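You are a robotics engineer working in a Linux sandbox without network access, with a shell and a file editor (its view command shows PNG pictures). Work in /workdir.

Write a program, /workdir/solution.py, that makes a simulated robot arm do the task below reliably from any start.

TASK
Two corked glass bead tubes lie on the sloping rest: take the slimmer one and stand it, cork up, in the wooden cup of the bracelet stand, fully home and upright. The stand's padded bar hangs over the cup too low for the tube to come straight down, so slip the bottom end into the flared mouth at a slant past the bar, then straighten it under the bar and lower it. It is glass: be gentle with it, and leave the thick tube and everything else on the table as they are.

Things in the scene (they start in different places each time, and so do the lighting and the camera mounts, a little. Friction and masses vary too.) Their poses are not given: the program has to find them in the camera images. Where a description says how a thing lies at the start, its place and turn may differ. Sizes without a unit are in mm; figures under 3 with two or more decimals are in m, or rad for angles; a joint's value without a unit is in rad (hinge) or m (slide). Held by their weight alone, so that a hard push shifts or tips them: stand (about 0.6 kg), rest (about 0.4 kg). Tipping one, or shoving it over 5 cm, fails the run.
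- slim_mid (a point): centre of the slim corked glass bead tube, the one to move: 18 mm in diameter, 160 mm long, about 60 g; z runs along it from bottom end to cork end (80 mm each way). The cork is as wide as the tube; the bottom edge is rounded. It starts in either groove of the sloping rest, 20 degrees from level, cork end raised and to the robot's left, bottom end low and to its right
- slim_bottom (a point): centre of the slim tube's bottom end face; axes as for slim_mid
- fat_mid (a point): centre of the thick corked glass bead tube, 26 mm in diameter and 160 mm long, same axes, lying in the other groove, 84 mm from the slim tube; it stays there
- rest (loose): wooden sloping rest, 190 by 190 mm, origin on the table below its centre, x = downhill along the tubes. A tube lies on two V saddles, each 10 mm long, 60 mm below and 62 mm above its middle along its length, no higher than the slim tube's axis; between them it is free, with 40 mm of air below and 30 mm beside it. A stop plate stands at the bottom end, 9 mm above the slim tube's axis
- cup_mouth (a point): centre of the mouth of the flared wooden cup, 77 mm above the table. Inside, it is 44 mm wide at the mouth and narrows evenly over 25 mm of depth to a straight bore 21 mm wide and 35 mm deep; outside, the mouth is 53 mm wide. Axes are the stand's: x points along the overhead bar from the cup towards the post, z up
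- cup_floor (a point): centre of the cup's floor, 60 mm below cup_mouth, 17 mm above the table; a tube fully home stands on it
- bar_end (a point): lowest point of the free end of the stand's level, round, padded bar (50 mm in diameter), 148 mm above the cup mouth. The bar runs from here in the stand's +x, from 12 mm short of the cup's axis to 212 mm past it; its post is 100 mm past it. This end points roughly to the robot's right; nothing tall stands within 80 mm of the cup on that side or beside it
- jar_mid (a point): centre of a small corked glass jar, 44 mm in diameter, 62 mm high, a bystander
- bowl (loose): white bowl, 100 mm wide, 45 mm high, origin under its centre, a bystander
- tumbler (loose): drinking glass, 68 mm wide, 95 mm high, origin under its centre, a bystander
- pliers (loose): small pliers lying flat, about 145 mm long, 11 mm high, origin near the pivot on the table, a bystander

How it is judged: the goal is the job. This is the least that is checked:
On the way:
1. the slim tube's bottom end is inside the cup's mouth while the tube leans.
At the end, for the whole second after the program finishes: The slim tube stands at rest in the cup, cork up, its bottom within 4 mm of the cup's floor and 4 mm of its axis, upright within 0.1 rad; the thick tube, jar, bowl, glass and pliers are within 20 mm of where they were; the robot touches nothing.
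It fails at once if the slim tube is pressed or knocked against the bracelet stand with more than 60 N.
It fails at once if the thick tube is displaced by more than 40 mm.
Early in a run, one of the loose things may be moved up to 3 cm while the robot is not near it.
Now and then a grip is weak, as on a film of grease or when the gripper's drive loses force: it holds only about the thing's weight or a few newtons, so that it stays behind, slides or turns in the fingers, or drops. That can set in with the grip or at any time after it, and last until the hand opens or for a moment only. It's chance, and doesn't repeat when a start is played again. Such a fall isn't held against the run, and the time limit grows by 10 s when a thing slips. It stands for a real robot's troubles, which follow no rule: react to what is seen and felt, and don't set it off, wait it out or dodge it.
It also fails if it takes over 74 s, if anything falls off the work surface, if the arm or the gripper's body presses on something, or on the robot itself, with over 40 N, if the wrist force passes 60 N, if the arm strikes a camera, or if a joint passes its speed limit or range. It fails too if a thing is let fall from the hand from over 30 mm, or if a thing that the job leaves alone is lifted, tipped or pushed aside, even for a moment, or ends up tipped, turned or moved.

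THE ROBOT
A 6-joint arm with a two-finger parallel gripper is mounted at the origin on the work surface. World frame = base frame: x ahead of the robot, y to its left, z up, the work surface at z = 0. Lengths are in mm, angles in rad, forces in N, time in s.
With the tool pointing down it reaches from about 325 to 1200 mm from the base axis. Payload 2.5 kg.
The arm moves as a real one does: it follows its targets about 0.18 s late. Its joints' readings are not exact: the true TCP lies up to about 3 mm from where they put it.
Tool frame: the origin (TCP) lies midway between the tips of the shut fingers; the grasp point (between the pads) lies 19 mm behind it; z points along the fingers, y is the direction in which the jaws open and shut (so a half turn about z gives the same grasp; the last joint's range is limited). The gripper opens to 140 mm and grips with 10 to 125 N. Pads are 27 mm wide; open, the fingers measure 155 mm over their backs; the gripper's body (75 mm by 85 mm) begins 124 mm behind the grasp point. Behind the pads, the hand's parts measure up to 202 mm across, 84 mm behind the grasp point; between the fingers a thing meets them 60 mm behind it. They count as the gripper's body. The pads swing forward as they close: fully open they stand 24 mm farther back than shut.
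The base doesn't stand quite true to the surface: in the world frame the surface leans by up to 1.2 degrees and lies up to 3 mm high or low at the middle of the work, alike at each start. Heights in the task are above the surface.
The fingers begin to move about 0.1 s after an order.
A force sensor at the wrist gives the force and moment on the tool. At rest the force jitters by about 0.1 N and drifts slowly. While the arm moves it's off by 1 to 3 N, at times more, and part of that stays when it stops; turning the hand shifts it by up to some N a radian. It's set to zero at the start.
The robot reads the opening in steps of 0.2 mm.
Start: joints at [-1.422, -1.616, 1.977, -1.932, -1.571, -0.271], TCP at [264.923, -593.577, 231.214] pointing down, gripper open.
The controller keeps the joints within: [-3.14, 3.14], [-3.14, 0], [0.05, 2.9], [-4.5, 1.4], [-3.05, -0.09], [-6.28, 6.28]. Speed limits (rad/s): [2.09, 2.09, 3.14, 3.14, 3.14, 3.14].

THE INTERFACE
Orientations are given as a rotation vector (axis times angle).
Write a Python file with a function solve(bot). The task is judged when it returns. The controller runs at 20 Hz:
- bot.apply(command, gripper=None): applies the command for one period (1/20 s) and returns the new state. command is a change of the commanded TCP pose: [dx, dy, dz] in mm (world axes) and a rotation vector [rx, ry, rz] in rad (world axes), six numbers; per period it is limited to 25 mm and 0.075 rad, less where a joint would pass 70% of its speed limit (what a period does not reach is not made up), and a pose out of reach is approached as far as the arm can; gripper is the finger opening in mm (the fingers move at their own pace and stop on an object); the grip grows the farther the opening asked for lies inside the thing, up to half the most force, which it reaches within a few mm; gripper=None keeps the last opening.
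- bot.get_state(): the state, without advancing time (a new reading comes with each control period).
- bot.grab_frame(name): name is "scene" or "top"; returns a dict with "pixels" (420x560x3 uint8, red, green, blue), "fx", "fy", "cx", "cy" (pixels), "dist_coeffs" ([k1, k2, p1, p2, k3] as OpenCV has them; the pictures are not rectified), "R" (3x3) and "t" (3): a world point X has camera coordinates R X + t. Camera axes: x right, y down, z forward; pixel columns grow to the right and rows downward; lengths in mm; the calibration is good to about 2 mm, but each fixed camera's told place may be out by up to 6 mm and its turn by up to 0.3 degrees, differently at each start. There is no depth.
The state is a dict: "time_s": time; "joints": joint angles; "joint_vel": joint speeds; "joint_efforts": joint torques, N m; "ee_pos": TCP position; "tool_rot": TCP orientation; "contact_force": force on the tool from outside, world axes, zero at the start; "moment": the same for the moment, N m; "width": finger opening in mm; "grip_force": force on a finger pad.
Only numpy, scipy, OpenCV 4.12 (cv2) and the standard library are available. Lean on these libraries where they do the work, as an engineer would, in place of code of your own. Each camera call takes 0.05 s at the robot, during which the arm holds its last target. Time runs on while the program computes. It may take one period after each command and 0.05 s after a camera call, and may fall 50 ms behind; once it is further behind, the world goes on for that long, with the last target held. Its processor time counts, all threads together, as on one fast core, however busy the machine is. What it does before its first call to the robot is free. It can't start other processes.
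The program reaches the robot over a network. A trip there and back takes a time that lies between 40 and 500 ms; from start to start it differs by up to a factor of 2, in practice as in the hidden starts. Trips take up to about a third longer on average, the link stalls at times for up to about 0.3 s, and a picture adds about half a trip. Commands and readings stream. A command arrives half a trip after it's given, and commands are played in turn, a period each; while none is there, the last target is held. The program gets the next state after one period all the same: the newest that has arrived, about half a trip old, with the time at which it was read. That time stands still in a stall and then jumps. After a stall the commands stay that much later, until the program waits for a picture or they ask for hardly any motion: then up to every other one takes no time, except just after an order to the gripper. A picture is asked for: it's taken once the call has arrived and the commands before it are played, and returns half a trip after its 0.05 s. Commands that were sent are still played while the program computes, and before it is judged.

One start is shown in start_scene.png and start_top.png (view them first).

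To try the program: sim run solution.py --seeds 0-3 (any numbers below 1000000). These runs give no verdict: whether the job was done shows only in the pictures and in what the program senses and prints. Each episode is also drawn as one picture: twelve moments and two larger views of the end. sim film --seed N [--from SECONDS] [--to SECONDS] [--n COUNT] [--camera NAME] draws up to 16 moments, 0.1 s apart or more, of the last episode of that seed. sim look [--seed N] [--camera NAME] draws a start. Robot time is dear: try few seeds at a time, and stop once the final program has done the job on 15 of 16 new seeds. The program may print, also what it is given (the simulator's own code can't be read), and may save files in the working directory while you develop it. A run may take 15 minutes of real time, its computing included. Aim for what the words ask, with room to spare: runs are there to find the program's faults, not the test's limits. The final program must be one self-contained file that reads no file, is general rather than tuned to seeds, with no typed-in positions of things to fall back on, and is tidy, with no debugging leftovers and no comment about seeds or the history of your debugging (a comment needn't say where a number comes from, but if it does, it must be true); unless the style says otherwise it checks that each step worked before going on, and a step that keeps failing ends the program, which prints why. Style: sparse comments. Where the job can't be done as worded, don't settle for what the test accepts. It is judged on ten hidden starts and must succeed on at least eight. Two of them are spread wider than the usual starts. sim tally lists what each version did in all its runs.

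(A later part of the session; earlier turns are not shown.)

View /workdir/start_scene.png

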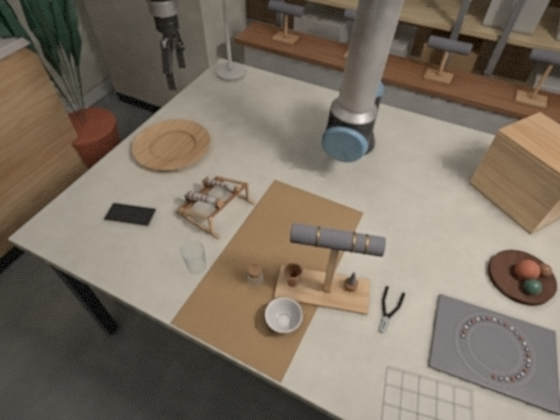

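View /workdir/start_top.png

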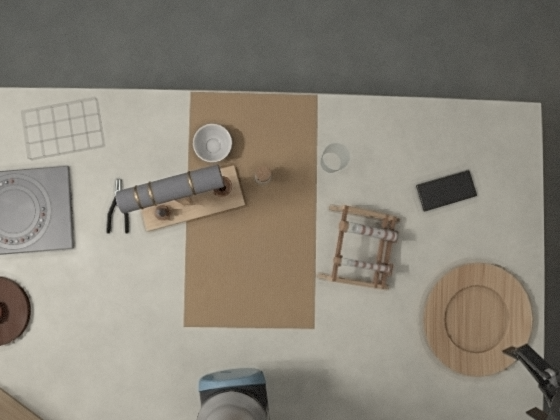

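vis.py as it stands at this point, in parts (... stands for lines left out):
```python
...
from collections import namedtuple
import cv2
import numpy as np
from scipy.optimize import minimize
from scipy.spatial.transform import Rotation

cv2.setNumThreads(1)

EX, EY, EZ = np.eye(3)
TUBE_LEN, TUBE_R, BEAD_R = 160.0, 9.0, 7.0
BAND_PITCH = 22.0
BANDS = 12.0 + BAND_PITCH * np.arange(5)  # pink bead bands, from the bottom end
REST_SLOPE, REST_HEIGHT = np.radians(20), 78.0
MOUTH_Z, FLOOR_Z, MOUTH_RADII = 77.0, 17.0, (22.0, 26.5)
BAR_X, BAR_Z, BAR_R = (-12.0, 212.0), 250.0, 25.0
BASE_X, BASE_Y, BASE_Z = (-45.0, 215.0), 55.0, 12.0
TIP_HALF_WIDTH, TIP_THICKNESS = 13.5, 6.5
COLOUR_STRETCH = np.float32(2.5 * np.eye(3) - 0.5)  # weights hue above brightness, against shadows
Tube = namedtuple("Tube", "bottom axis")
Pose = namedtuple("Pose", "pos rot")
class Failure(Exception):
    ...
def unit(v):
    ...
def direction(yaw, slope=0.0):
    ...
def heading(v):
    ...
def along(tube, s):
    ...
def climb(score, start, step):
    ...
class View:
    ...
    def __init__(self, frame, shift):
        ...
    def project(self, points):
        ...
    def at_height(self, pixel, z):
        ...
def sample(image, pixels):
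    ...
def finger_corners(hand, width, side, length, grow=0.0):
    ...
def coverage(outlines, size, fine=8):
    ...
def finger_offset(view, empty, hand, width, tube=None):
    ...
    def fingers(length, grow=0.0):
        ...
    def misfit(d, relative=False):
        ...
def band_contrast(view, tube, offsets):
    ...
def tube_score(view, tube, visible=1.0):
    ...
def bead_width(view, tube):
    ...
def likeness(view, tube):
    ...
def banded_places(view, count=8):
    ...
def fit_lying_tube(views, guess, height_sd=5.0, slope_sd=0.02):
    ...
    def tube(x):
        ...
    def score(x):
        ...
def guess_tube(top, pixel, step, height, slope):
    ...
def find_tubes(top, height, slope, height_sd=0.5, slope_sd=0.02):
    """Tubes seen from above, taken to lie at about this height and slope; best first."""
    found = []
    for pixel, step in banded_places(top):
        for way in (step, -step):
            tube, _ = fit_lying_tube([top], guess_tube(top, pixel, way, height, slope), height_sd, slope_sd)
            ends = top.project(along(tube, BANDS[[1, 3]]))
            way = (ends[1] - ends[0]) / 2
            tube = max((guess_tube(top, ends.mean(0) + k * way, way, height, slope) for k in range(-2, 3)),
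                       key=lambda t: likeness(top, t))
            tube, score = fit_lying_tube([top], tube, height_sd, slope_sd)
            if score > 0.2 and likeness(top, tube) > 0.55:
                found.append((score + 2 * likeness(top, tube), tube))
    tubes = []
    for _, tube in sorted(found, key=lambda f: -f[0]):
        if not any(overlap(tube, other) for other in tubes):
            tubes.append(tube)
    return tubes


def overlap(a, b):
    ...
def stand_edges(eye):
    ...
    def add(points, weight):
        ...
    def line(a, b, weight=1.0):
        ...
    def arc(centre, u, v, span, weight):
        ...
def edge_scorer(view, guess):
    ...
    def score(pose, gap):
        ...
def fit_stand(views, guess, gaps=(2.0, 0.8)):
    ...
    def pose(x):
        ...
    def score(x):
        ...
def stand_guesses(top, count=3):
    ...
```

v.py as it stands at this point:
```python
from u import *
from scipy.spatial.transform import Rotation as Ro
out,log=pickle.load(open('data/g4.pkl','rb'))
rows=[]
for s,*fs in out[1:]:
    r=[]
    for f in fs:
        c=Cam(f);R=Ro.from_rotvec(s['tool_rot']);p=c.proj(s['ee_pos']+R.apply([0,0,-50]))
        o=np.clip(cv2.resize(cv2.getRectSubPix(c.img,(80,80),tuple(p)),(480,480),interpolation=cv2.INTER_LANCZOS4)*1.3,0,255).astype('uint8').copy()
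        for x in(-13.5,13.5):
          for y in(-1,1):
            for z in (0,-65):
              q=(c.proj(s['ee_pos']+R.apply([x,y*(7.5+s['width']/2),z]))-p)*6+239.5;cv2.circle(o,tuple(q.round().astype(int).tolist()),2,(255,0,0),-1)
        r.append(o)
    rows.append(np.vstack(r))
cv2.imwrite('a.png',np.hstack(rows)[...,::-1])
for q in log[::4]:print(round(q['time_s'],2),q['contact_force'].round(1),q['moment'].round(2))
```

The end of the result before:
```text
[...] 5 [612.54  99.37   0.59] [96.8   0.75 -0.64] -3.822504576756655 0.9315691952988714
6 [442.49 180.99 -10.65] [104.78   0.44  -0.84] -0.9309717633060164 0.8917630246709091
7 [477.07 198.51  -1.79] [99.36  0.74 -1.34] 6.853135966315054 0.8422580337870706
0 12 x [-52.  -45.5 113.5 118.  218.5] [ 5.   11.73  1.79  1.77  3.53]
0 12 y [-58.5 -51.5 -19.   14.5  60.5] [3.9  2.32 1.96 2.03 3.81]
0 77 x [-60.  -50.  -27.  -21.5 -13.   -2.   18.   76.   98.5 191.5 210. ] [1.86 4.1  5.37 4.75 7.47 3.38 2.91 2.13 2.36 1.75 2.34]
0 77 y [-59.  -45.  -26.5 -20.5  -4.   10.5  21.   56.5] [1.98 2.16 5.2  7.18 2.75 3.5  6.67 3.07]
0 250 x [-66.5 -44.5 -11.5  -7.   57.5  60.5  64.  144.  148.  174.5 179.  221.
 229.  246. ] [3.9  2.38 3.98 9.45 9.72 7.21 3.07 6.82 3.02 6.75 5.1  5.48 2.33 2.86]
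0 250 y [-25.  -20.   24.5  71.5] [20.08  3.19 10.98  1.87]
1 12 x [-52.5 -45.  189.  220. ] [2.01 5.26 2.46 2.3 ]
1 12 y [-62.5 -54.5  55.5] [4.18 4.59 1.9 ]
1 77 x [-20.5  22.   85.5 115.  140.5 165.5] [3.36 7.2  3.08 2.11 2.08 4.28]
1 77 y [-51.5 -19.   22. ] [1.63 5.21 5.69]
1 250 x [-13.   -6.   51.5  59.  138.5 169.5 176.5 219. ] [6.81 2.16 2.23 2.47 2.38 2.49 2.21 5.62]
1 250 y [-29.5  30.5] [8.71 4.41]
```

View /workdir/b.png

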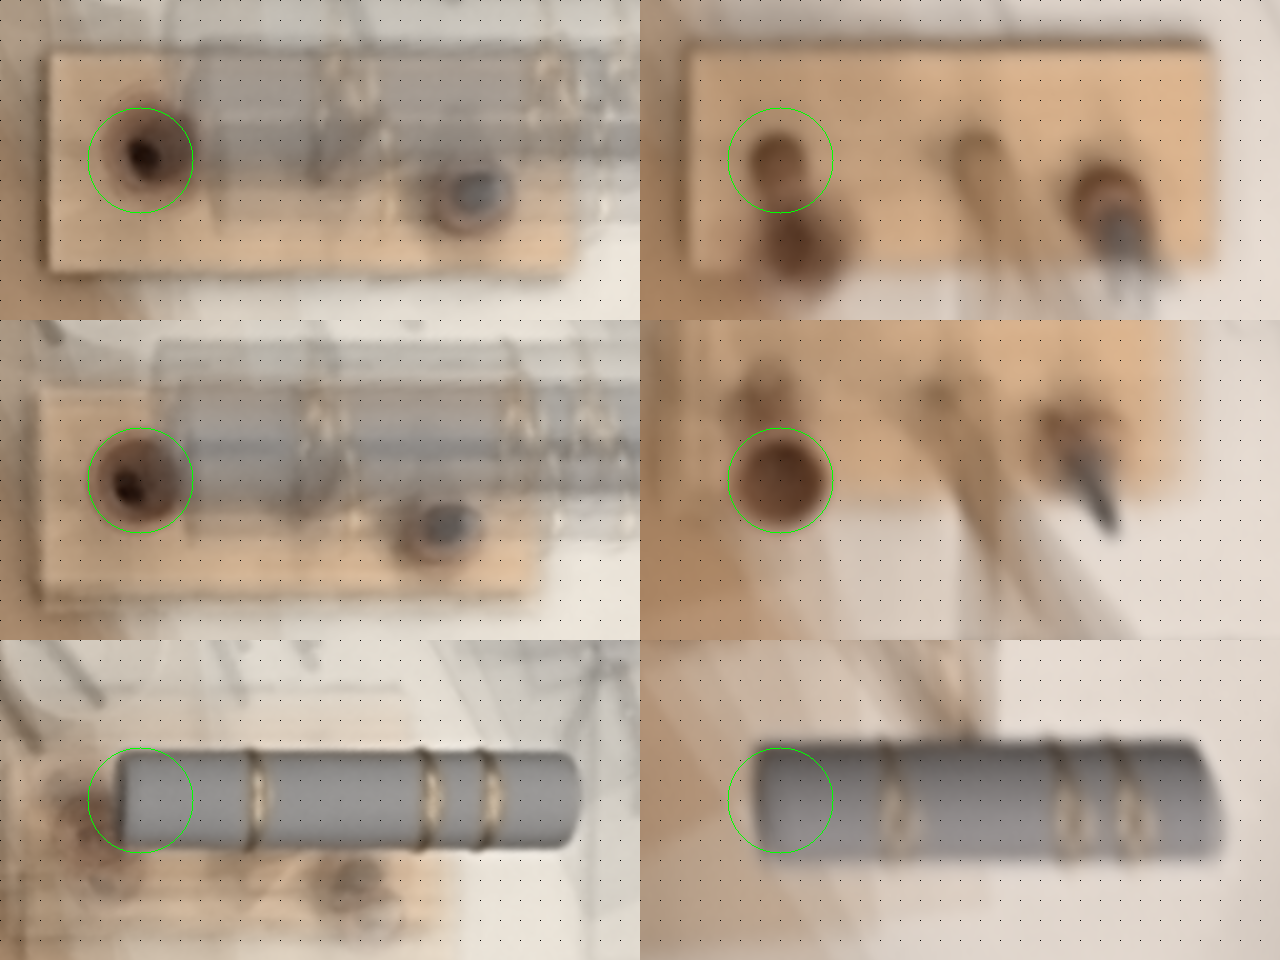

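```bash
cd /workdir; sed -i 's/score > 0.2 and likeness(top, tube) > 0.55/score > 0.25 and likeness(top, tube) > 0.65/' vis.py
cat > ctl.py <<'E'


# ---- Arm ----

def turned(vector):
    return Rotation.from_rotvec(vector)


def in_world(hand, held):
    return Tube(hand.pos + hand.rot.apply(held.bottom), hand.rot.apply(held.axis))


def in_hand(hand, tube):
    back = hand.rot.inv()
    return Tube(back.apply(tube.bottom - hand.pos), back.apply(tube.axis))


def shifted(pose, by):
    return Pose(pose.pos + by, pose.rot)


def pointing(yaw, pitch):
    """Hand with level jaws whose fingers point along yaw, pitched down."""
    z, y = direction(yaw, -pitch), direction(yaw + np.pi / 2)
    return Rotation.from_matrix(np.c_[np.cross(y, z), y, z])


class Arm:
    def __init__(self, bot):
        self.bot = bot
        self.state = bot.get_state()
        self.target = self.pose
        self.opening = None

    @property
    def pose(self):
        return Pose(np.array(self.state["ee_pos"]), turned(self.state["tool_rot"]))

    @property
    def force(self):
        return np.array(self.state["contact_force"])

    @property
    def width(self):
        return self.state["width"]

    def step(self, to=None):
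        to = to or self.target
        change = np.r_[to.pos - self.target.pos, (to.rot * self.target.rot.inv()).as_rotvec()]
        self.state = self.bot.apply(change, self.opening)
        self.target = to

    def rest(self, periods):
        """Hold still; returns the mean force."""
        forces = []
        for _ in range(periods):
            self.step()
            forces.append(self.force)
        return np.mean(forces, axis=0)

    def settle(self):
        for i in range(30):
            self.step()
            if (i > 2 and np.linalg.norm(self.pose.pos - self.target.pos) < 0.25
                    and (self.pose.rot * self.target.rot.inv()).magnitude() < 0.003):
                return True
        return False

    def move(self, *poses, speed=300.0, spin=0.9, limit=None):
        """Run smoothly past the poses to the last one; False if the force changed by more than limit."""
        poses = [self.target, *poses]
        legs = [max(np.linalg.norm(b.pos - a.pos) / speed, (b.rot * a.rot.inv()).magnitude() / spin, 1e-3)
                for a, b in zip(poses, poses[1:])]
        knots = np.r_[0, np.cumsum(legs)]
        times = np.linspace(0, knots[-1], int(knots[-1] / PERIOD) + 2)
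        window = np.hanning(13) / np.hanning(13).sum()

        def smooth(v):
            return v[0] + np.cumsum(np.convolve(np.diff(v), window))

        path = np.transpose([smooth(np.interp(times, knots, [p.pos[k] for p in poses])) for k in range(3)])
        rots = Slerp(knots, Rotation.concatenate([p.rot for p in poses]))(np.clip(smooth(times), 0, knots[-1]))
        zero = self.force
        for i, pos in enumerate(path):
            self.step(Pose(pos, rots[i]))
            if limit and np.linalg.norm(self.force - zero) > limit:
                return False
        self.settle()
        return True

    def jaws(self, opening, rate=50.0):
        start = self.width
        for self.opening in np.linspace(start, opening, int(abs(opening - start) / rate / PERIOD) + 2)[1:]:
            self.step()
        self.rest(9)


class Job:
    def __init__(self, bot):
        self.bot = bot
        self.arm = Arm(bot)
        self.shifts = {"top": np.zeros(2), "scene": np.zeros(2)}

    def look(self):
        return [View(self.bot.grab_frame(name), shift) for name, shift in self.shifts.items()]

    def over_cup(self, offset, lean):
        st = self.stand
        rot = st.rot * pointing(0, np.arcsin(-self.held.axis[2]) - lean)
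        return Pose(st.pos + st.rot.apply(MOUTH_Z * EZ + offset) - rot.apply(self.held.bottom), rot)

    def run(self):
        arm = self.arm
        self.empty = self.look()
        tubes = find_tubes(self.empty[0], REST_HEIGHT, REST_SLOPE)
        rot = pointing(np.pi / 2, np.radians(50))
        def clutter(p):
            patches = [cv2.getRectSubPix(v.log, (26, 26), tuple(v.project(p)))[..., 1] for v in self.empty]
            return sum(2 * q.std() - q.mean() for q in patches)
        low = np.mean([t.bottom for t in tubes], axis=0)
        spots = [np.array([low[0] + x, low[1] - y, 160]) for x in range(-100, 101, 25) for y in (70, 100, 130)]
        arm.opening = 0
        arm.move(Pose(min(spots, key=clutter), rot))
        views = self.look()
        for v, e in zip(views, self.empty):
            v.shift += finger_offset(v, e, arm.pose, arm.width)
        tubes = find_tubes(views[0], REST_HEIGHT, REST_SLOPE)
        tube, _ = fit_lying_tube(views, min(tubes[:2], key=lambda t: bead_width(views[0], t)))
        note('tube', tube=tube, mid=along(tube, 80), sc=[tube_score(v, tube) for v in views], sh=self.shifts)
        self.stand, sc = max((fit_stand(views, g) for g in stand_guesses(views[0])), key=lambda f: f[1])
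        note('stand', pos=self.stand.pos, e=self.stand.rot.as_euler('zxy', True), sc=sc)
        rot = pointing(heading(tube.axis), np.radians(130) - np.arcsin(tube.axis[2]))
        grasp = Pose(along(tube, 94) + rot.apply(19 * EZ), rot)
        arm.opening = 44
        hover = shifted(grasp, rot.apply(-60 * EZ))
        arm.move(shifted(hover, 50 * EZ), hover)
        self.look()
        arm.move(grasp, speed=80)
        note('close')
        arm.jaws(15, 35)
        self.held = in_hand(arm.pose, tube)
        note('closed', held=self.held)
        stage = self.over_cup([-50, 0, 25], np.radians(17))
        arm.move(shifted(grasp, 100 * EZ), shifted(stage, 50 * EZ), stage, speed=200)
        views = self.look()
        for v, e in zip(views, self.empty):
            finger_offset(v, e, arm.pose, arm.width, in_world(arm.pose, self.held))
        self.stand, sc = fit_stand(views, self.stand)
        note('stand2', pos=self.stand.pos, e=self.stand.rot.as_euler('zxy', True), sc=sc)
        arm.move(self.over_cup([0, 0, 15], np.radians(17)), self.over_cup([0, 0, -5], np.radians(17)), speed=60)
        self.look()
        note('in')
        arm.move(self.over_cup([0, 0, -20], np.radians(17)), speed=15, limit=5)
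        note('deep')
        arm.move(*[self.over_cup([0, 0, -20], np.radians(a)) for a in np.linspace(17, 0, 6)], spin=0.2, limit=5)
        note('straight')
        self.look()
        arm.move(self.over_cup([0, 0, -66], 0), speed=5, limit=3)
        note('down')
        arm.step(arm.pose)
        arm.rest(15)
        self.look()
        arm.jaws(44)
        note('open')
        arm.move(shifted(arm.target, arm.target.rot.apply(-90 * EZ)), speed=150)
        self.look()


def solve(bot):
    Job(bot).run()
E
sed -i 's/import Rotation$/import Rotation, Slerp/; s/^EX, EY, EZ = np.eye(3)/PERIOD = 0.05\n&/' vis.py
cat > rec.py <<'E'


import pickle as _p, copy as _c, traceback as _tb
np.set_printoptions(precision=2, suppress=True, linewidth=200)
_L = dict(states=[], frames=[], notes=[])
def note(tag, **k):
    t = _L['states'][-1]['time_s'] if _L['states'] else 0
    k = {a: (tuple(b) if isinstance(b, tuple) else b) for a, b in k.items()}
    _L['notes'].append((tag, len(_L['states']), len(_L['frames']), _c.deepcopy(k)))
    print('%.1f' % t, tag, *['%s=%s' % (a, np.round(b, 2) if not isinstance(b, (tuple, dict, str, type(None))) else '..' if isinstance(b, (tuple, dict)) else b) for a, b in k.items()])
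class _Rec:
    def __init__(s, b): s.b = b
    def get_state(s): return s.b.get_state()
    def apply(s, c, gripper=None):
        r = s.b.apply(c, gripper); _L['states'].append(dict(r, cmd=c, g=gripper)); return r
    def grab_frame(s, n):
        f = s.b.grab_frame(n); _L['frames'].append((n, f, s.b.get_state())); return f
_solve = solve
def solve(bot):
    try: _solve(_Rec(bot))
    except Exception: print(_tb.format_exc())
    finally:
        k = int(abs(_L['frames'][0][1]['t'][0]) * 1000); print('KEY', k)
        _p.dump(_L, open('data/k_%d.pkl' % k, 'wb'))
E
cat > go.sh <<'E'
cd /workdir; cat vis.py ctl.py rec.py > dev.py; sim run dev.py --seeds $1 | tee last.txt | grep -v KEY
awk '/^seed [0-9]+:/{s=$2;sub(":","",s)} /KEY/{print "mv data/k_"$2".pkl data/r"s".pkl"}' last.txt | sh
E
cat > tr.py <<'E'
import pickle,sys,numpy as np
np.set_printoptions(precision=1,suppress=True)
L=pickle.load(open(f'data/r{sys.argv[1]}.pkl','rb'));a,b,st=map(float,sys.argv[2:5])
for i,s in enumerate(L['states']):
    if a<=s['time_s']<=b:
        for n in L['notes']:
            if n[1]==i: print('--',n[0])
        if i%st==0: print('%.2f'%s['time_s'],s['ee_pos'],s['contact_force'],s['g'] and round(s['g'],1),'%.1f %.1f'%(s['width'],s['grip_force']))
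E
bash go.sh 4; python3 tr.py 4 7 60 3
```

```text
seed 4: ran (35.95 s, 1.66 s of it while the program computed)
  peaks (forces smoothed over 0.04 s; joint_speed as a share of its limit): {'wrist_N': 18.48, 'joint_speed': 0.31}
  printed:
      finger [-2.95  2.53] 0.31
      finger [ 0.32 -1.05] 0.16
    3.1 tube tube=.. mid=[ 469.29 -280.77   86.42] sc=[0.55 0.01] sh=..
    3.1 stand pos=[683.95 201.56   1.86] e=[118.48   0.95  -0.76] sc=0.33
    9.0 close
    10.3 closed held=..
      finger [ 2.92 -1.12] 0.64
      finger [ 0.37 -0.37] 0.53
    14.5 stand2 pos=[703.25 190.58   2.31] e=[118.76   0.72  -0.77] sc=0.35
    16.8 in
    19.1 deep
    21.5 straight
    30.2 down
    32.5 open
seed 4 drawn, picture: /workdir/pics/film_10_4.png
1 run
7.42 [ 469.2 -253.6  129.7] [0.3 0.3 0.1] 44 44.0 0.0
7.56 [ 469.2 -253.6  129.7] [0.3 0.4 0.1] 44 44.0 0.0
7.71 [ 469.2 -253.8  129.4] [0.5 0.4 0.6] 44 44.0 0.0
7.87 [ 469.3 -254.6  127.1] [0.8 0.8 0.8] 44 44.0 0.0
8.01 [ 469.3 -256.8  121.1] [0.  1.1 0.4] 44 44.0 0.0
8.16 [ 469.3 -260.2  111.8] [ 0.5 -0.4  0.2] 44 44.0 0.0
8.30 [ 469.3 -263.7  102. ] [0.2 1.1 0.6] 44 44.0 0.0
8.45 [ 469.3 -267.5   91.6] [-0.7  0.6  0.2] 44 44.0 0.0
8.62 [ 469.2 -271.2   81.2] [ 0.1  0.  -0.3] 44 44.0 0.0
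8.77 [ 469.2 -273.2   75.7] [ 0.2  0.6 -0.3] 44 44.0 0.0
8.90 [ 469.2 -273.9   73.9] [0.1 0.5 0.1] 44 44.0 0.0
-- close
9.06 [ 469.2 -274.1   73.4] [-0.   0.4  0.2] 42.3 44.0 0.0
9.22 [ 469.3 -274.1   73.4] [0.2 0.4 0.3] 37.2 44.0 0.0
9.36 [ 469.3 -274.1   73.4] [0.2 0.3 0.3] 32.1 39.4 0.0
9.52 [ 469.3 -274.1   73.4] [0.1 0.4 0.2] 27.0 34.0 0.0
9.67 [ 469.3 -274.1   73.4] [0.  0.3 0.3] 21.8 29.0 0.0
9.82 [ 469.3 -274.1   73.4] [0.1 0.2 0.3] 16.7 23.9 0.0
9.97 [ 469.4 -274.2   73.5] [ 0.4 -0.3  1. ] 15.0 18.8 0.0
10.09 [ 469.4 -274.3   73.6] [-0.1  0.7  2.7] 15.0 16.0 28.6
10.27 [ 469.4 -274.3   73.6] [-0.1  0.8  2.5] 15.0 16.0 28.7
-- closed
10.42 [ 469.4 -274.3   73.6] [-0.1  0.9  2.5] 15.0 16.0 28.7
10.57 [ 469.4 -274.3   73.6] [0.1 0.7 2.4] 15.0 16.0 28.7
10.72 [ 469.2 -274.1   74.2] [-0.   0.1 -1.3] 15.0 16.0 28.4
10.86 [ 469. -274.   80.] [-0.   0.6 -1.8] 15.0 16.0 28.4
11.02 [ 469.2 -274.1   98.7] [ 0.2  1.  -0.7] 15.0 16.0 28.4
11.17 [ 469.6 -274.   125.2] [-0.1 -0.1 -0.2] 15.0 16.0 28.4
11.31 [ 471.5 -271.1  150. ] [-0.9  0.5 -0.4] 15.0 16.0 28.4
11.47 [ 478.7 -258.5  168.4] [ 0.1  0.3 -0.9] 15.0 16.0 28.3
11.59 [ 488.7 -241.6  175.8] [-0.4  0.4 -0.5] 15.0 16.0 28.3
11.76 [ 504.2 -214.3  181.4] [ 0.3  1.5 -1.4] 15.0 16.0 28.3
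11.92 [ 519.6 -187.3  185.7] [-0.8  0.   0.4] 15.0 16.0 28.3
12.07 [ 534.2 -161.5  189.6] [ 0.   0.4 -0.9] 15.0 16.0 28.3
12.22 [ 548.9 -135.8  193.4] [-0.4  0.  -1. ] 15.0 16.0 28.3
12.37 [ 563.6 -110.   197.3] [ 0.8 -1.3  0.2] 15.0 16.0 28.3
12.51 [577.5 -85.6 200.9] [ 0.  -1.  -0.4] 15.0 16.0 28.3
12.65 [591.4 -61.3 204.6] [ 1.   0.3 -0.5] 15.0 16.0 28.3
12.82 [607.8 -32.7 208.9] [ 0.9  0.4 -0.6] 15.0 16.0 28.3
12.96 [621.7  -8.4 212.6] [-0.2 -0.3 -0.7] 15.0 16.0 28.3
13.12 [637.3  18.8 216.7] [ 0.2 -0.1 -2.1] 15.0 16.0 28.3
13.27 [652.   44.5 220.5] [-0.1  0.7 -0. ] 15.0 16.0 28.3
13.41 [666.   68.8 224.2] [ 0.   0.7 -1.2] 15.0 16.0 28.3
13.56 [680.7  94.4 228.1] [ 0.2 -0.1 -1.2] 15.0 16.0 28.3
13.70 [693.9 117.4 230.1] [ 0.2  1.  -0.2] 15.0 16.0 28.3
13.87 [705.1 136.5 221.9] [ 0.9  0.2 -1.8] 15.0 16.0 28.3
14.02 [709.2 143.6 205.1] [-0.2  0.3 -0.4] 15.0 16.0 28.3
14.17 [710.  145.3 191.7] [ 0.9 -0.2 -1.7] 15.0 16.0 28.3
14.32 [710.2 145.6 186.8] [ 0.2 -0.1 -1.5] 15.0 16.0 28.3
14.47 [710.3 145.6 185.8] [ 0.3 -0.3 -0.8] 15.0 16.0 28.3
-- stand2
15.14 [710.3 145.6 185.6] [ 0.4 -0.1 -0.9] 15.0 16.0 28.3
15.30 [710.3 145.7 185.6] [ 0.4  0.  -1. ] 15.0 16.0 28.3
15.45 [710.3 146.2 185.5] [ 0.2 -0.2 -0.5] 15.0 16.0 28.3
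15.59 [709.9 148.8 184.8] [ 0.4 -0.5 -0.8] 15.0 16.0 28.3
15.75 [709.1 155.1 183.1] [-0.2 -0.5 -1. ] 15.0 16.0 28.3
15.89 [708.2 162.5 181.1] [ 0.4 -0.8 -0.9] 15.0 16.0 28.4
15.98 [707.5 167.4 179.6] [-0.  -0.6 -1.3] 15.0 16.0 28.4
16.19 [706.4 176.  174.8] [-0.4  0.  -1.2] 15.0 16.0 28.4
16.34 [706.2 178.5 170.2] [ 0.1 -0.1 -1.1] 15.0 16.0 28.4
16.49 [706.1 179.5 163.5] [-0.  -0.6 -0.7] 15.0 16.0 28.4
16.64 [706.1 179.7 158.7] [ 0.8 -0.7 -1.3] 15.0 16.0 28.4
16.78 [706.2 179.7 157. ] [ 0.3 -0.3 -0.9] 15.0 16.0 28.4
-- in
17.40 [706.2 179.8 156.5] [ 0.2 -0.2 -0.8] 15.0 16.0 28.4
17.57 [706.2 179.8 156.5] [ 0.1 -0.3 -0.9] 15.0 16.0 28.4
17.71 [706.2 179.8 156.5] [ 0.2 -0.2 -0.9] 15.0 16.0 28.4
17.86 [706.2 179.8 155.9] [ 0.2 -0.3 -0.8] 15.0 16.0 28.4
18.02 [706.2 179.8 154.5] [ 0.4 -0.  -0.9] 15.0 16.0 28.4
18.17 [706.3 179.8 152.5] [ 0.6 -0.3 -0.9] 15.0 16.0 28.4
18.31 [706.3 179.8 150.4] [ 0.2 -0.5 -1.4] 15.0 16.0 28.4
18.47 [706.3 179.9 148. ] [ 0.1 -0.1 -0.9] 15.0 16.0 28.4
18.62 [706.4 179.9 145.8] [ 0.9 -1.  -0. ] 15.0 16.0 28.5
18.77 [706.5 179.8 143.8] [ 1.1 -1.3  0.5] 15.0 16.0 28.6
18.92 [706.5 179.9 142.4] [ 1.  -1.5  0.4] 15.0 16.0 28.6
19.06 [706.5 179.9 141.8] [ 1.2 -1.4  0.4] 15.0 16.0 28.6
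-- deep
19.22 [706.5 179.9 141.7] [ 1.1 -1.5  0.5] 15.0 16.0 28.6
19.37 [706.6 179.9 141.6] [ 1.2 -1.4  0.5] 15.0 16.0 28.6
19.50 [706.5 179.9 141.6] [ 1.3 -1.5  0.5] 15.0 16.0 28.6
19.67 [706.3 180.4 141.6] [ 1.3 -1.5  0.5] 15.0 16.0 28.6
19.82 [705.5 181.7 141.7] [ 1.  -1.2  0.4] 15.0 16.0 28.5
19.96 [704.5 183.5 141.9] [ 1.2 -1.5  0.4] 15.0 16.0 28.6
20.10 [703.4 185.5 142.1] [ 1.3 -1.5  0.4] 15.0 16.0 28.6
20.27 [702.1 187.9 142.2] [ 1.7 -1.5  0.6] 15.0 16.0 28.6
20.42 [700.9 190.  142.2] [ 1.5 -1.6  0.4] 15.0 16.0 28.6
20.56 [699.8 192.1 142.2] [ 1.2 -1.8  0.4] 15.0 16.0 28.6
20.72 [698.6 194.3 142. ] [ 1.  -1.9  0.5] 15.0 16.0 28.6
20.84 [697.6 196.1 141.9] [ 1.1 -1.5  0.7] 15.0 16.0 28.6
21.00 [696.4 198.4 141.6] [ 0.8 -1.4  0.5] 15.0 16.0 28.6
21.16 [695.4 200.2 141.4] [ 0.7 -1.4  0.9] 15.0 16.0 28.6
21.32 [694.9 201.1 141.3] [ 1.1 -1.4  0.9] 15.0 16.0 28.6
21.47 [694.8 201.3 141.2] [ 1.2 -1.5  0.7] 15.0 16.0 28.6
-- straight
22.07 [694.8 201.3 141.2] [ 1.3 -1.4  0.6] 15.0 16.0 28.5
22.21 [694.8 201.3 141.2] [ 1.3 -1.2  0.5] 15.0 16.0 28.5
22.37 [694.8 201.3 141.1] [ 1.6 -1.2  0.6] 15.0 16.0 28.5
22.51 [694.8 201.3 141. ] [ 1.2 -1.4  0.8] 15.0 16.0 28.5
22.67 [694.8 201.3 140.5] [ 1.1 -1.3  0.5] 15.0 16.0 28.5
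22.81 [694.8 201.4 139.8] [ 0.8 -1.4  0.6] 15.0 16.0 28.5
22.97 [694.8 201.4 139.1] [ 1.3 -1.5  0.5] 15.0 16.0 28.5
23.12 [694.8 201.4 138.4] [ 0.9 -1.8  1.7] 15.0 16.0 28.5
23.26 [694.8 201.4 137.6] [ 0.8 -1.3 -0.1] 15.0 16.0 28.5
23.42 [694.8 201.4 136.8] [ 0.7 -1.2 -0.4] 15.0 16.0 28.5
23.57 [694.8 201.4 136. ] [ 1.  -1.5 -0.4] 15.0 16.0 28.5
23.70 [694.8 201.4 135.4] [ 0.8 -1.4 -0.3] 15.0 16.0 28.5
23.87 [694.8 201.4 134.6] [ 0.9 -1.5 -0.3] 15.0 16.0 28.5
24.01 [694.8 201.4 133.9] [ 0.7 -1.2 -0.3] 15.0 16.0 28.5
24.16 [694.8 201.4 133.1] [ 0.9 -1.4 -0.4] 15.0 16.0 28.5
24.31 [694.8 201.5 132.4] [ 0.8 -1.3 -0.3] 15.0 16.0 28.5
24.47 [694.8 201.5 131.6] [ 1.  -1.4 -0.5] 15.0 16.0 28.5
24.62 [694.9 201.5 130.8] [ 0.7 -1.3 -0.6] 15.0 16.0 28.5
24.76 [694.9 201.5 130.1] [ 1.2 -1.2 -0.3] 15.0 16.0 28.5
24.92 [694.9 201.5 129.3] [ 0.8 -1.4 -0.6] 15.0 16.0 28.5
25.06 [694.9 201.5 128.6] [ 0.9 -1.5 -0.5] 15.0 16.0 28.5
25.20 [694.9 201.5 127.9] [ 1.  -1.3 -0.5] 15.0 16.0 28.5
25.37 [694.9 201.5 127.1] [ 0.9 -1.6 -0.4] 15.0 16.0 28.5
25.51 [694.9 201.5 126.4] [ 0.8 -1.7 -0.6] 15.0 16.0 28.5
25.66 [694.9 201.5 125.7] [ 0.7 -1.3 -0.6] 15.0 16.0 28.5
25.82 [694.9 201.5 124.9] [ 1.  -1.4 -0.5] 15.0 16.0 28.5
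25.96 [694.9 201.6 124.2] [ 1.1 -1.4 -0.3] 15.0 16.0 28.5
26.12 [695.  201.6 123.4] [ 0.8 -1.2 -0.2] 15.0 16.0 28.5
26.26 [695.  201.6 122.8] [ 1.  -1.3 -0.4] 15.0 16.0 28.5
26.41 [695.  201.6 122.1] [ 0.8 -1.3 -0.7] 15.0 16.0 28.5
26.57 [695.  201.6 121.3] [ 0.7 -1.4 -0.4] 15.0 16.0 28.5
26.69 [695.  201.6 120.7] [ 1.  -1.3 -0.3] 15.0 16.0 28.5
26.86 [695.  201.6 119.9] [ 0.8 -1.3 -0.3] 15.0 16.0 28.5
27.02 [695.  201.6 119.1] [ 0.8 -1.3 -0.5] 15.0 16.0 28.5
27.16 [695.  201.6 118.4] [ 0.8 -0.9 -0.3] 15.0 16.0 28.5
27.32 [695.  201.6 117.6] [ 0.9 -1.4 -0.3] 15.0 16.0 28.5
27.47 [695.  201.6 116.9] [ 0.9 -1.4 -0.3] 15.0 16.0 28.5
27.61 [695.  201.7 116.2] [ 0.5 -1.3 -0.3] 15.0 16.0 28.5
27.77 [695.1 201.7 115.4] [ 0.7 -1.4 -0.3] 15.0 16.0 28.5
27.92 [695.1 201.7 114.6] [ 0.8 -1.3 -0.2] 15.0 16.0 28.5
28.07 [695.1 201.7 113.9] [ 0.7 -1.3 -0.4] 15.0 16.0 28.5
28.22 [695.1 201.7 113.1] [ 0.8 -1.4 -0.6] 15.0 16.0 28.5
28.36 [695.1 201.7 112.4] [ 0.9 -1.7 -0.4] 15.0 16.0 28.5
28.51 [695.1 201.7 111.7] [ 0.8 -1.6 -0.5] 15.0 16.0 28.5
28.66 [695.1 201.7 111. ] [ 0.8 -1.6 -0.2] 15.0 16.0 28.5
28.82 [695.1 201.7 110.2] [ 1.  -1.3 -0.6] 15.0 16.0 28.5
28.95 [695.1 201.7 109.5] [ 0.7 -1.4 -0.2] 15.0 16.0 28.5
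29.11 [695.1 201.7 108.7] [ 1.  -1.1 -0.3] 15.0 16.0 28.5
29.26 [695.2 201.8 108. ] [ 0.7 -1.5 -0.7] 15.0 16.0 28.5
29.42 [695.2 201.8 107.2] [ 0.9 -1.3 -0.5] 15.0 16.0 28.5
29.56 [695.2 201.8 106.5] [ 0.8 -1.6 -0.6] 15.0 16.0 28.5
29.71 [695.2 201.8 105.7] [ 1.  -1.5 -0.5] 15.0 16.0 28.5
29.86 [695.2 201.8 105. ] [ 0.8 -1.4 -0.4] 15.0 16.0 28.5
30.02 [695.2 201.8 104.2] [ 0.8 -1.5 -0.3] 15.0 16.0 28.5
30.17 [695.3 201.8 103.6] [ 0.  -1.7  5.2] 15.0 16.0 28.8
-- down
30.32 [695.5 201.9 103.4] [-1.3 -2.1 15. ] 15.0 16.0 29.3
30.45 [695.6 201.9 103.4] [-1.1 -1.9 11.9] 15.0 16.0 29.2
30.62 [695.4 201.8 103.6] [ 0.1 -1.1  2.6] 15.0 16.0 28.7
30.77 [695.4 201.8 103.7] [ 0.7 -1.   1.2] 15.0 16.0 28.6
30.92 [695.4 201.8 103.7] [ 0.5 -1.   0.9] 15.0 16.0 28.6
31.52 [695.4 201.8 103.7] [ 0.5 -1.   1. ] 20.7 16.0 28.6
31.66 [695.4 201.8 103.6] [ 0.  -0.1 -0.8] 27.7 17.9 1.6
31.82 [695.3 201.8 103.6] [ 0.3  0.  -0.4] 34.7 25.1 0.0
31.97 [695.3 201.8 103.6] [ 0.3 -0.1 -0.4] 41.7 32.0 0.0
32.12 [695.3 201.8 103.6] [ 0.2  0.1 -0.5] 44.0 39.1 0.0
32.26 [695.3 201.9 103.6] [ 0.3 -0.  -0.4] 44.0 44.0 0.0
32.42 [695.3 201.9 103.6] [ 0.2 -0.1 -0.4] 44.0 44.0 0.0
-- open
32.56 [695.3 201.9 103.6] [ 0.4 -0.1 -0.5] 44.0 44.0 0.0
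32.72 [695.3 201.8 103.6] [ 0.4  0.1 -0.5] 44.0 44.0 0.0
32.87 [695.4 201.5 103.9] [-0.2  0.2 -0.7] 44.0 44.0 0.0
33.02 [697.  198.3 106.9] [-0.3 -0.2 -0.9] 44.0 44.0 0.0
33.17 [701.6 189.8 114.9] [ 0.3  0.8 -0.8] 44.0 44.0 0.0
33.31 [708.  177.9 126.1] [ 1.  -0.1  0.4] 44.0 44.0 0.0
33.47 [715.7 163.5 139.7] [-0.3 -0.4 -0.3] 44.0 44.0 0.0
33.62 [722.2 151.2 151.2] [-0.3 -0.2  0.2] 44.0 44.0 0.0
33.77 [726.1 143.8 158.2] [ 0.9 -0.2  0.6] 44.0 44.0 0.0
33.84 [727.  142.1 159.8] [ 0.8 -0.  -0.1] 44.0 44.0 0.0
33.84 [727.  142.1 159.8] [ 0.8 -0.  -0.1] 44.0 44.0 0.0
```

View /workdir/pics/film_10_4.png

```bash
cd /workdir; cat > sh.py <<'E'
from vis import *
import pickle,sys
L=pickle.load(open(f'data/r{sys.argv[1]}.pkl','rb'))
N={n[0]:n[3] for n in L['notes']};sh=N['tube']['sh'];held=Tube(*N['closed']['held'])
cols=[]
for j in map(int,sys.argv[2:]):
    r=[]
    for n,f,s in L['frames'][2*j:2*j+2]:
        v=View(f,sh[n]);h=Pose(s['ee_pos'],Rotation.from_rotvec(s['tool_rot']));p=v.project(h.pos)
        o=np.clip(cv2.resize(cv2.getRectSubPix(v.rgb,(80,80),tuple(p)),(480,480),interpolation=cv2.INTER_CUBIC)*1.3,0,255).astype('uint8').copy()
        pts=np.vstack([finger_corners(h,s['width'],k,37) for k in(-1,1)]+[h.pos+h.rot.apply(along(held,np.r_[0,BANDS,160]))])
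        for q in v.project(pts): cv2.circle(o,tuple(((q-p)*6+239.5).round().astype(int).tolist()),1,(0,255,0),-1)
        r.append(o)
    cols.append(np.vstack(r))
cv2.imwrite('a.png',np.hstack(cols)[...,::-1])
E
python3 sh.py 4 1 3 5 7
```

View /workdir/a.png

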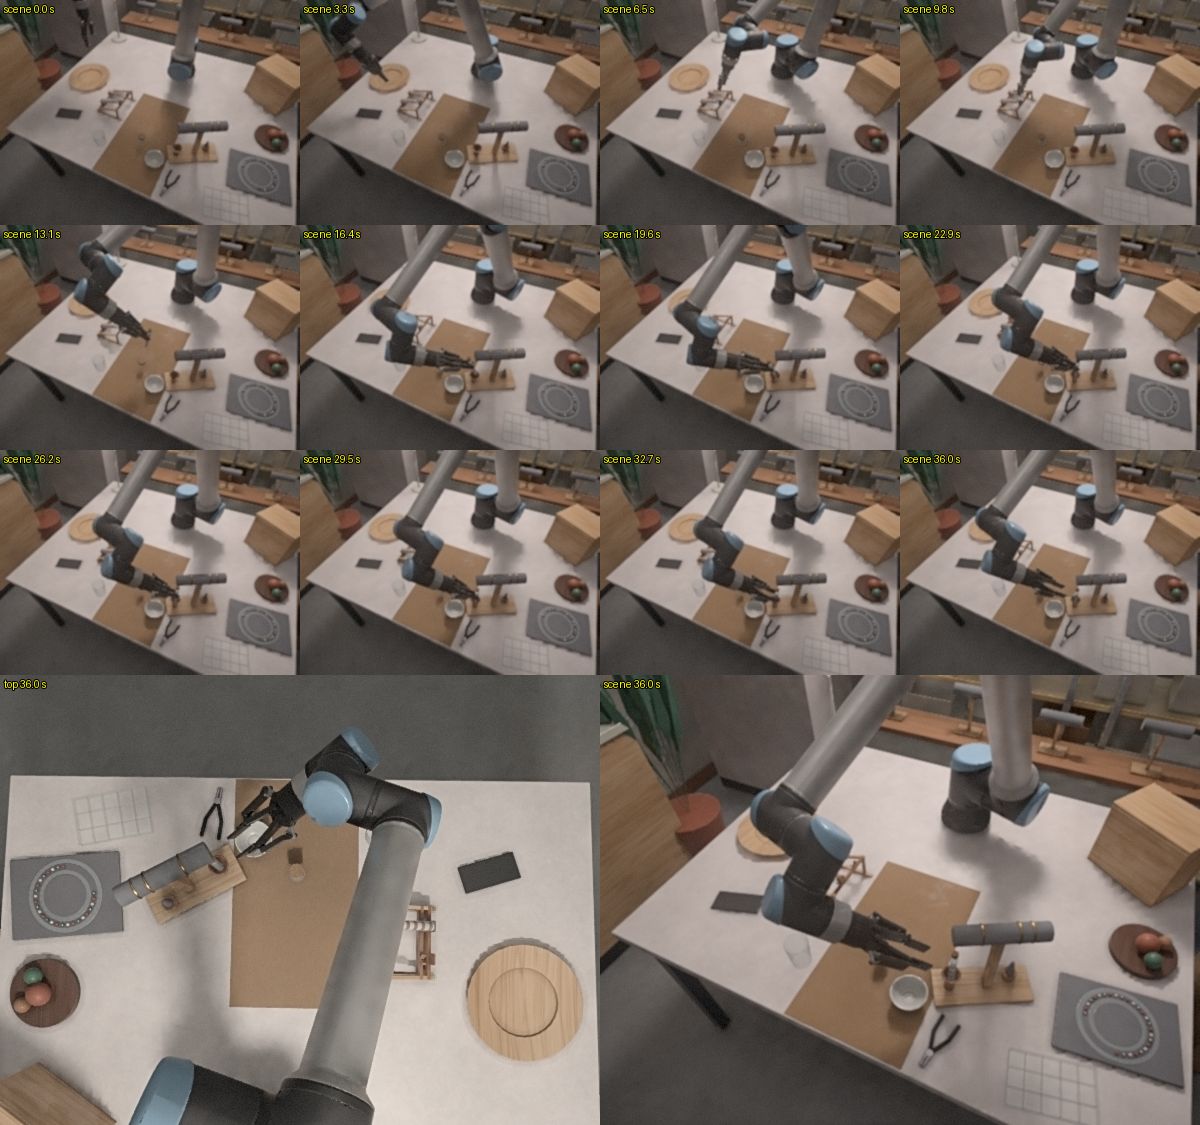

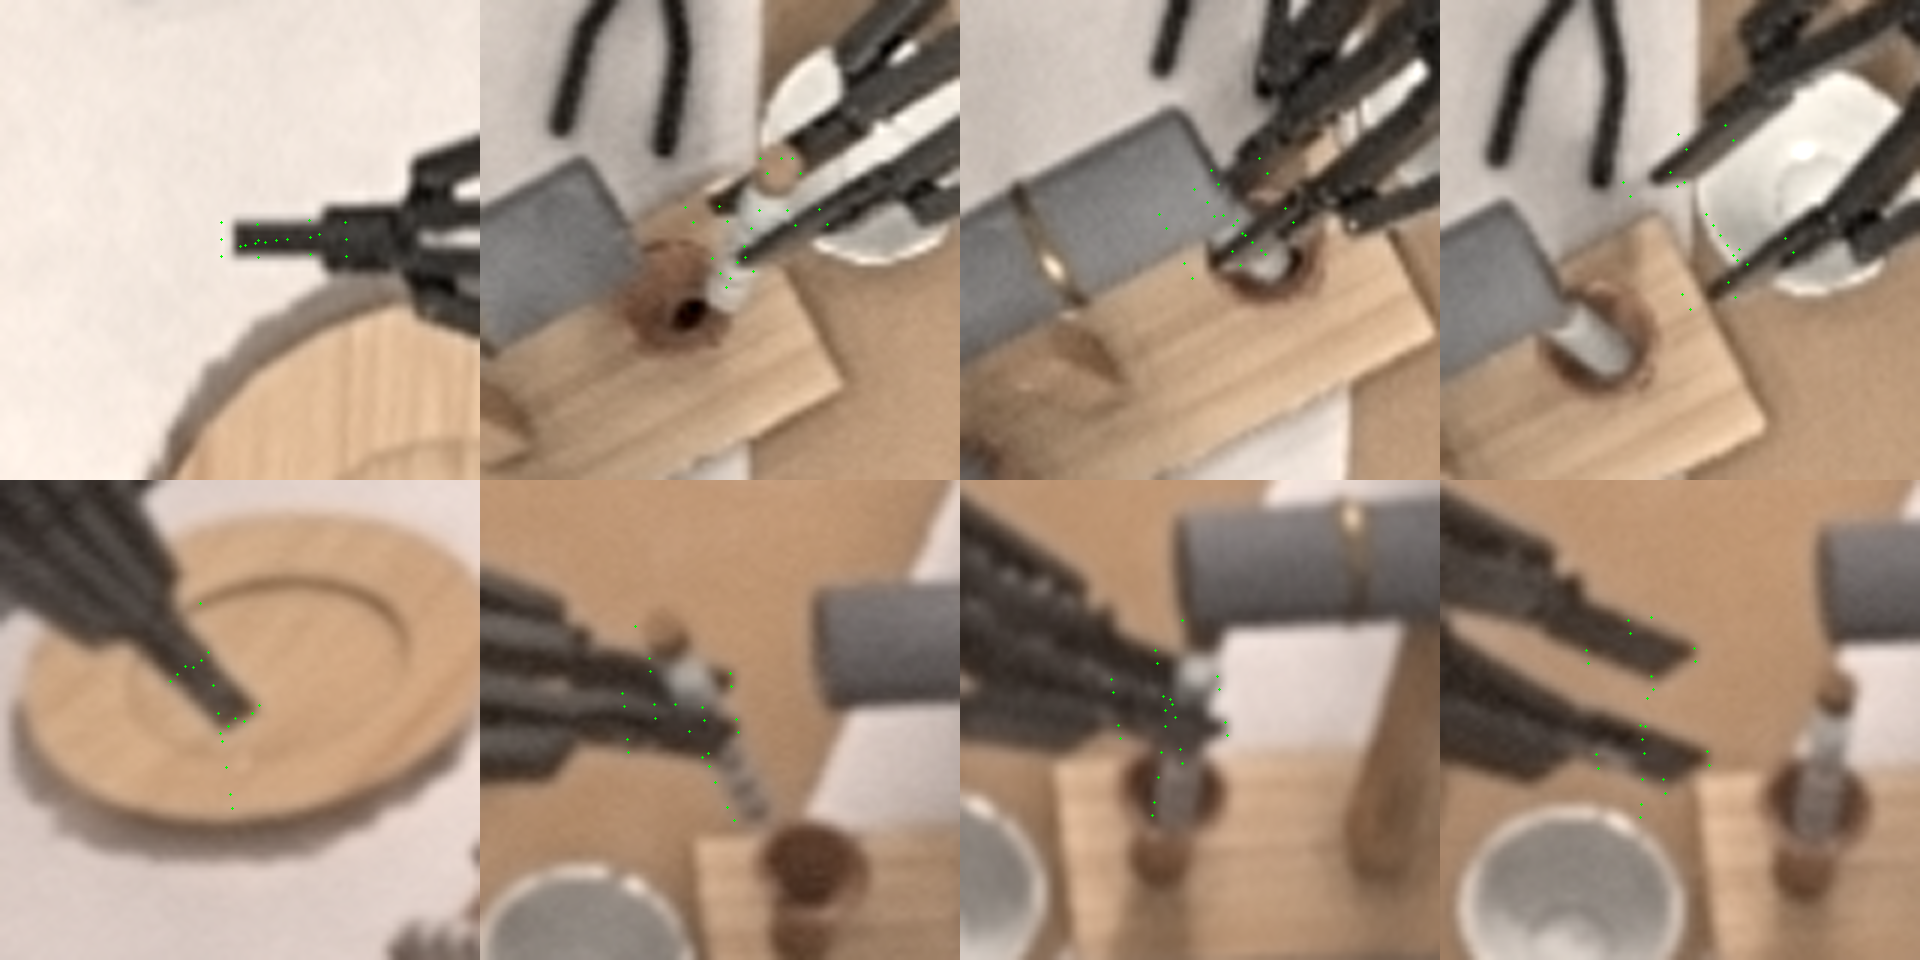

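```bash
cd /workdir; export OMP_NUM_THREADS=1; cat > t3.py <<'E'
from vis import *
import pickle
from scipy.optimize import least_squares
np.set_printoptions(precision=2,suppress=True)
out,log=pickle.load(open('data/g4.pkl','rb'));L=pickle.load(open('data/r4.pkl','rb'))
D=[(k,out[j][1+k],out[0][1+k],out[j][0]) for k,j in((0,1),(0,2),(0,4),(1,1),(1,2),(1,3),(1,4))]
D+=[(k,L['frames'][2*j+k][1],L['frames'][k][1],L['frames'][2*j+k][2]) for k,j in((0,1),(1,1),(1,2))]
def parts(h,w,p,tipl=None):
    hw,th,sz,st,tz,io=p
    B=[]
    for s in(-1,1):
        for z0,z1,t in ((tz,-(tipl or 70),th),(-sz,-(tipl or 70),st)):
            B.append(h.pos+h.rot.apply([(x*hw,s*(w/2+y),z) for x in(-1,1) for y in(io if w>1 else 0,t) for z in(z0,z1)]))
    return B
p0=np.array([11.5,6,32,11,0,0]);s0=np.array([[-1.2,2],[.4,-1.1]]);P=[]
for k,f,e,s in D:
    v=View(f,s0[k]);h=Pose(s['ee_pos'],Rotation.from_rotvec(s['tool_rot']));c=np.round(v.project(h.pos))-32
    a,b=(cv2.getRectSubPix(x['pixels'].astype('float32'),(64,64),tuple(c+31.5)) for x in(f,e))
    win=cv2.dilate(coverage([v.project(q)-c for q in parts(h,s['width'],p0,36)],64),np.ones((5,5)))>.5
    P.append((k,v,h,s['width'],c,a[win],b[win],win))
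def res(x,free):
    R=[]
    for i,(k,v,h,w,c,a,b,win) in enumerate(P):
        d=x[8+2*(i if free else k):][:2]/3
        al=cv2.GaussianBlur(coverage([v.project(q)-c+d for q in parts(h,w,x[:6])],64),(7,7),x[6+k]/5)[win][:,None]
        A=np.c_[((1-al)*b).ravel(),np.repeat(al,3)];R.append(A@np.linalg.lstsq(A,a.ravel())[0]-a.ravel())
    return np.concatenate(R)
for free in(0,1):
    x=np.r_[p0,2.5,4.5,np.zeros(2*len(P) if free else 4)]
    r=least_squares(res,x,jac=lambda x,f:np.array([(res(x+.4*e,f)-res(x-.4*e,f))/.8 for e in np.eye(len(x))]).T,args=(free,),loss='soft_l1',f_scale=10)
    print(r.x[:8],r.cost);print(r.x[8:].reshape(-1,2)/3+(s0[[q[0] for q in P]] if free else s0))
E
python3 t3.py
```

```text
[12.02  6.12 40.4  11.99 -2.15  0.79  2.67  4.89] 606242.058300972
[[-2.28  2.5 ]
 [ 0.76 -0.89]]
[11.63  6.25 28.42 12.1  10.42  0.99  2.79  4.43] 500218.65496635437
[[ 1.82  2.54]
 [-0.66 -0.54]
 [ 2.8  -0.67]
 [-1.55 -4.03]
 [-0.84 -0.57]
 [ 1.68 -3.54]
 [-3.17 -1.97]
 [ 2.48  2.57]
 [-2.07 -3.65]
 [ 1.77 -3.66]]
```

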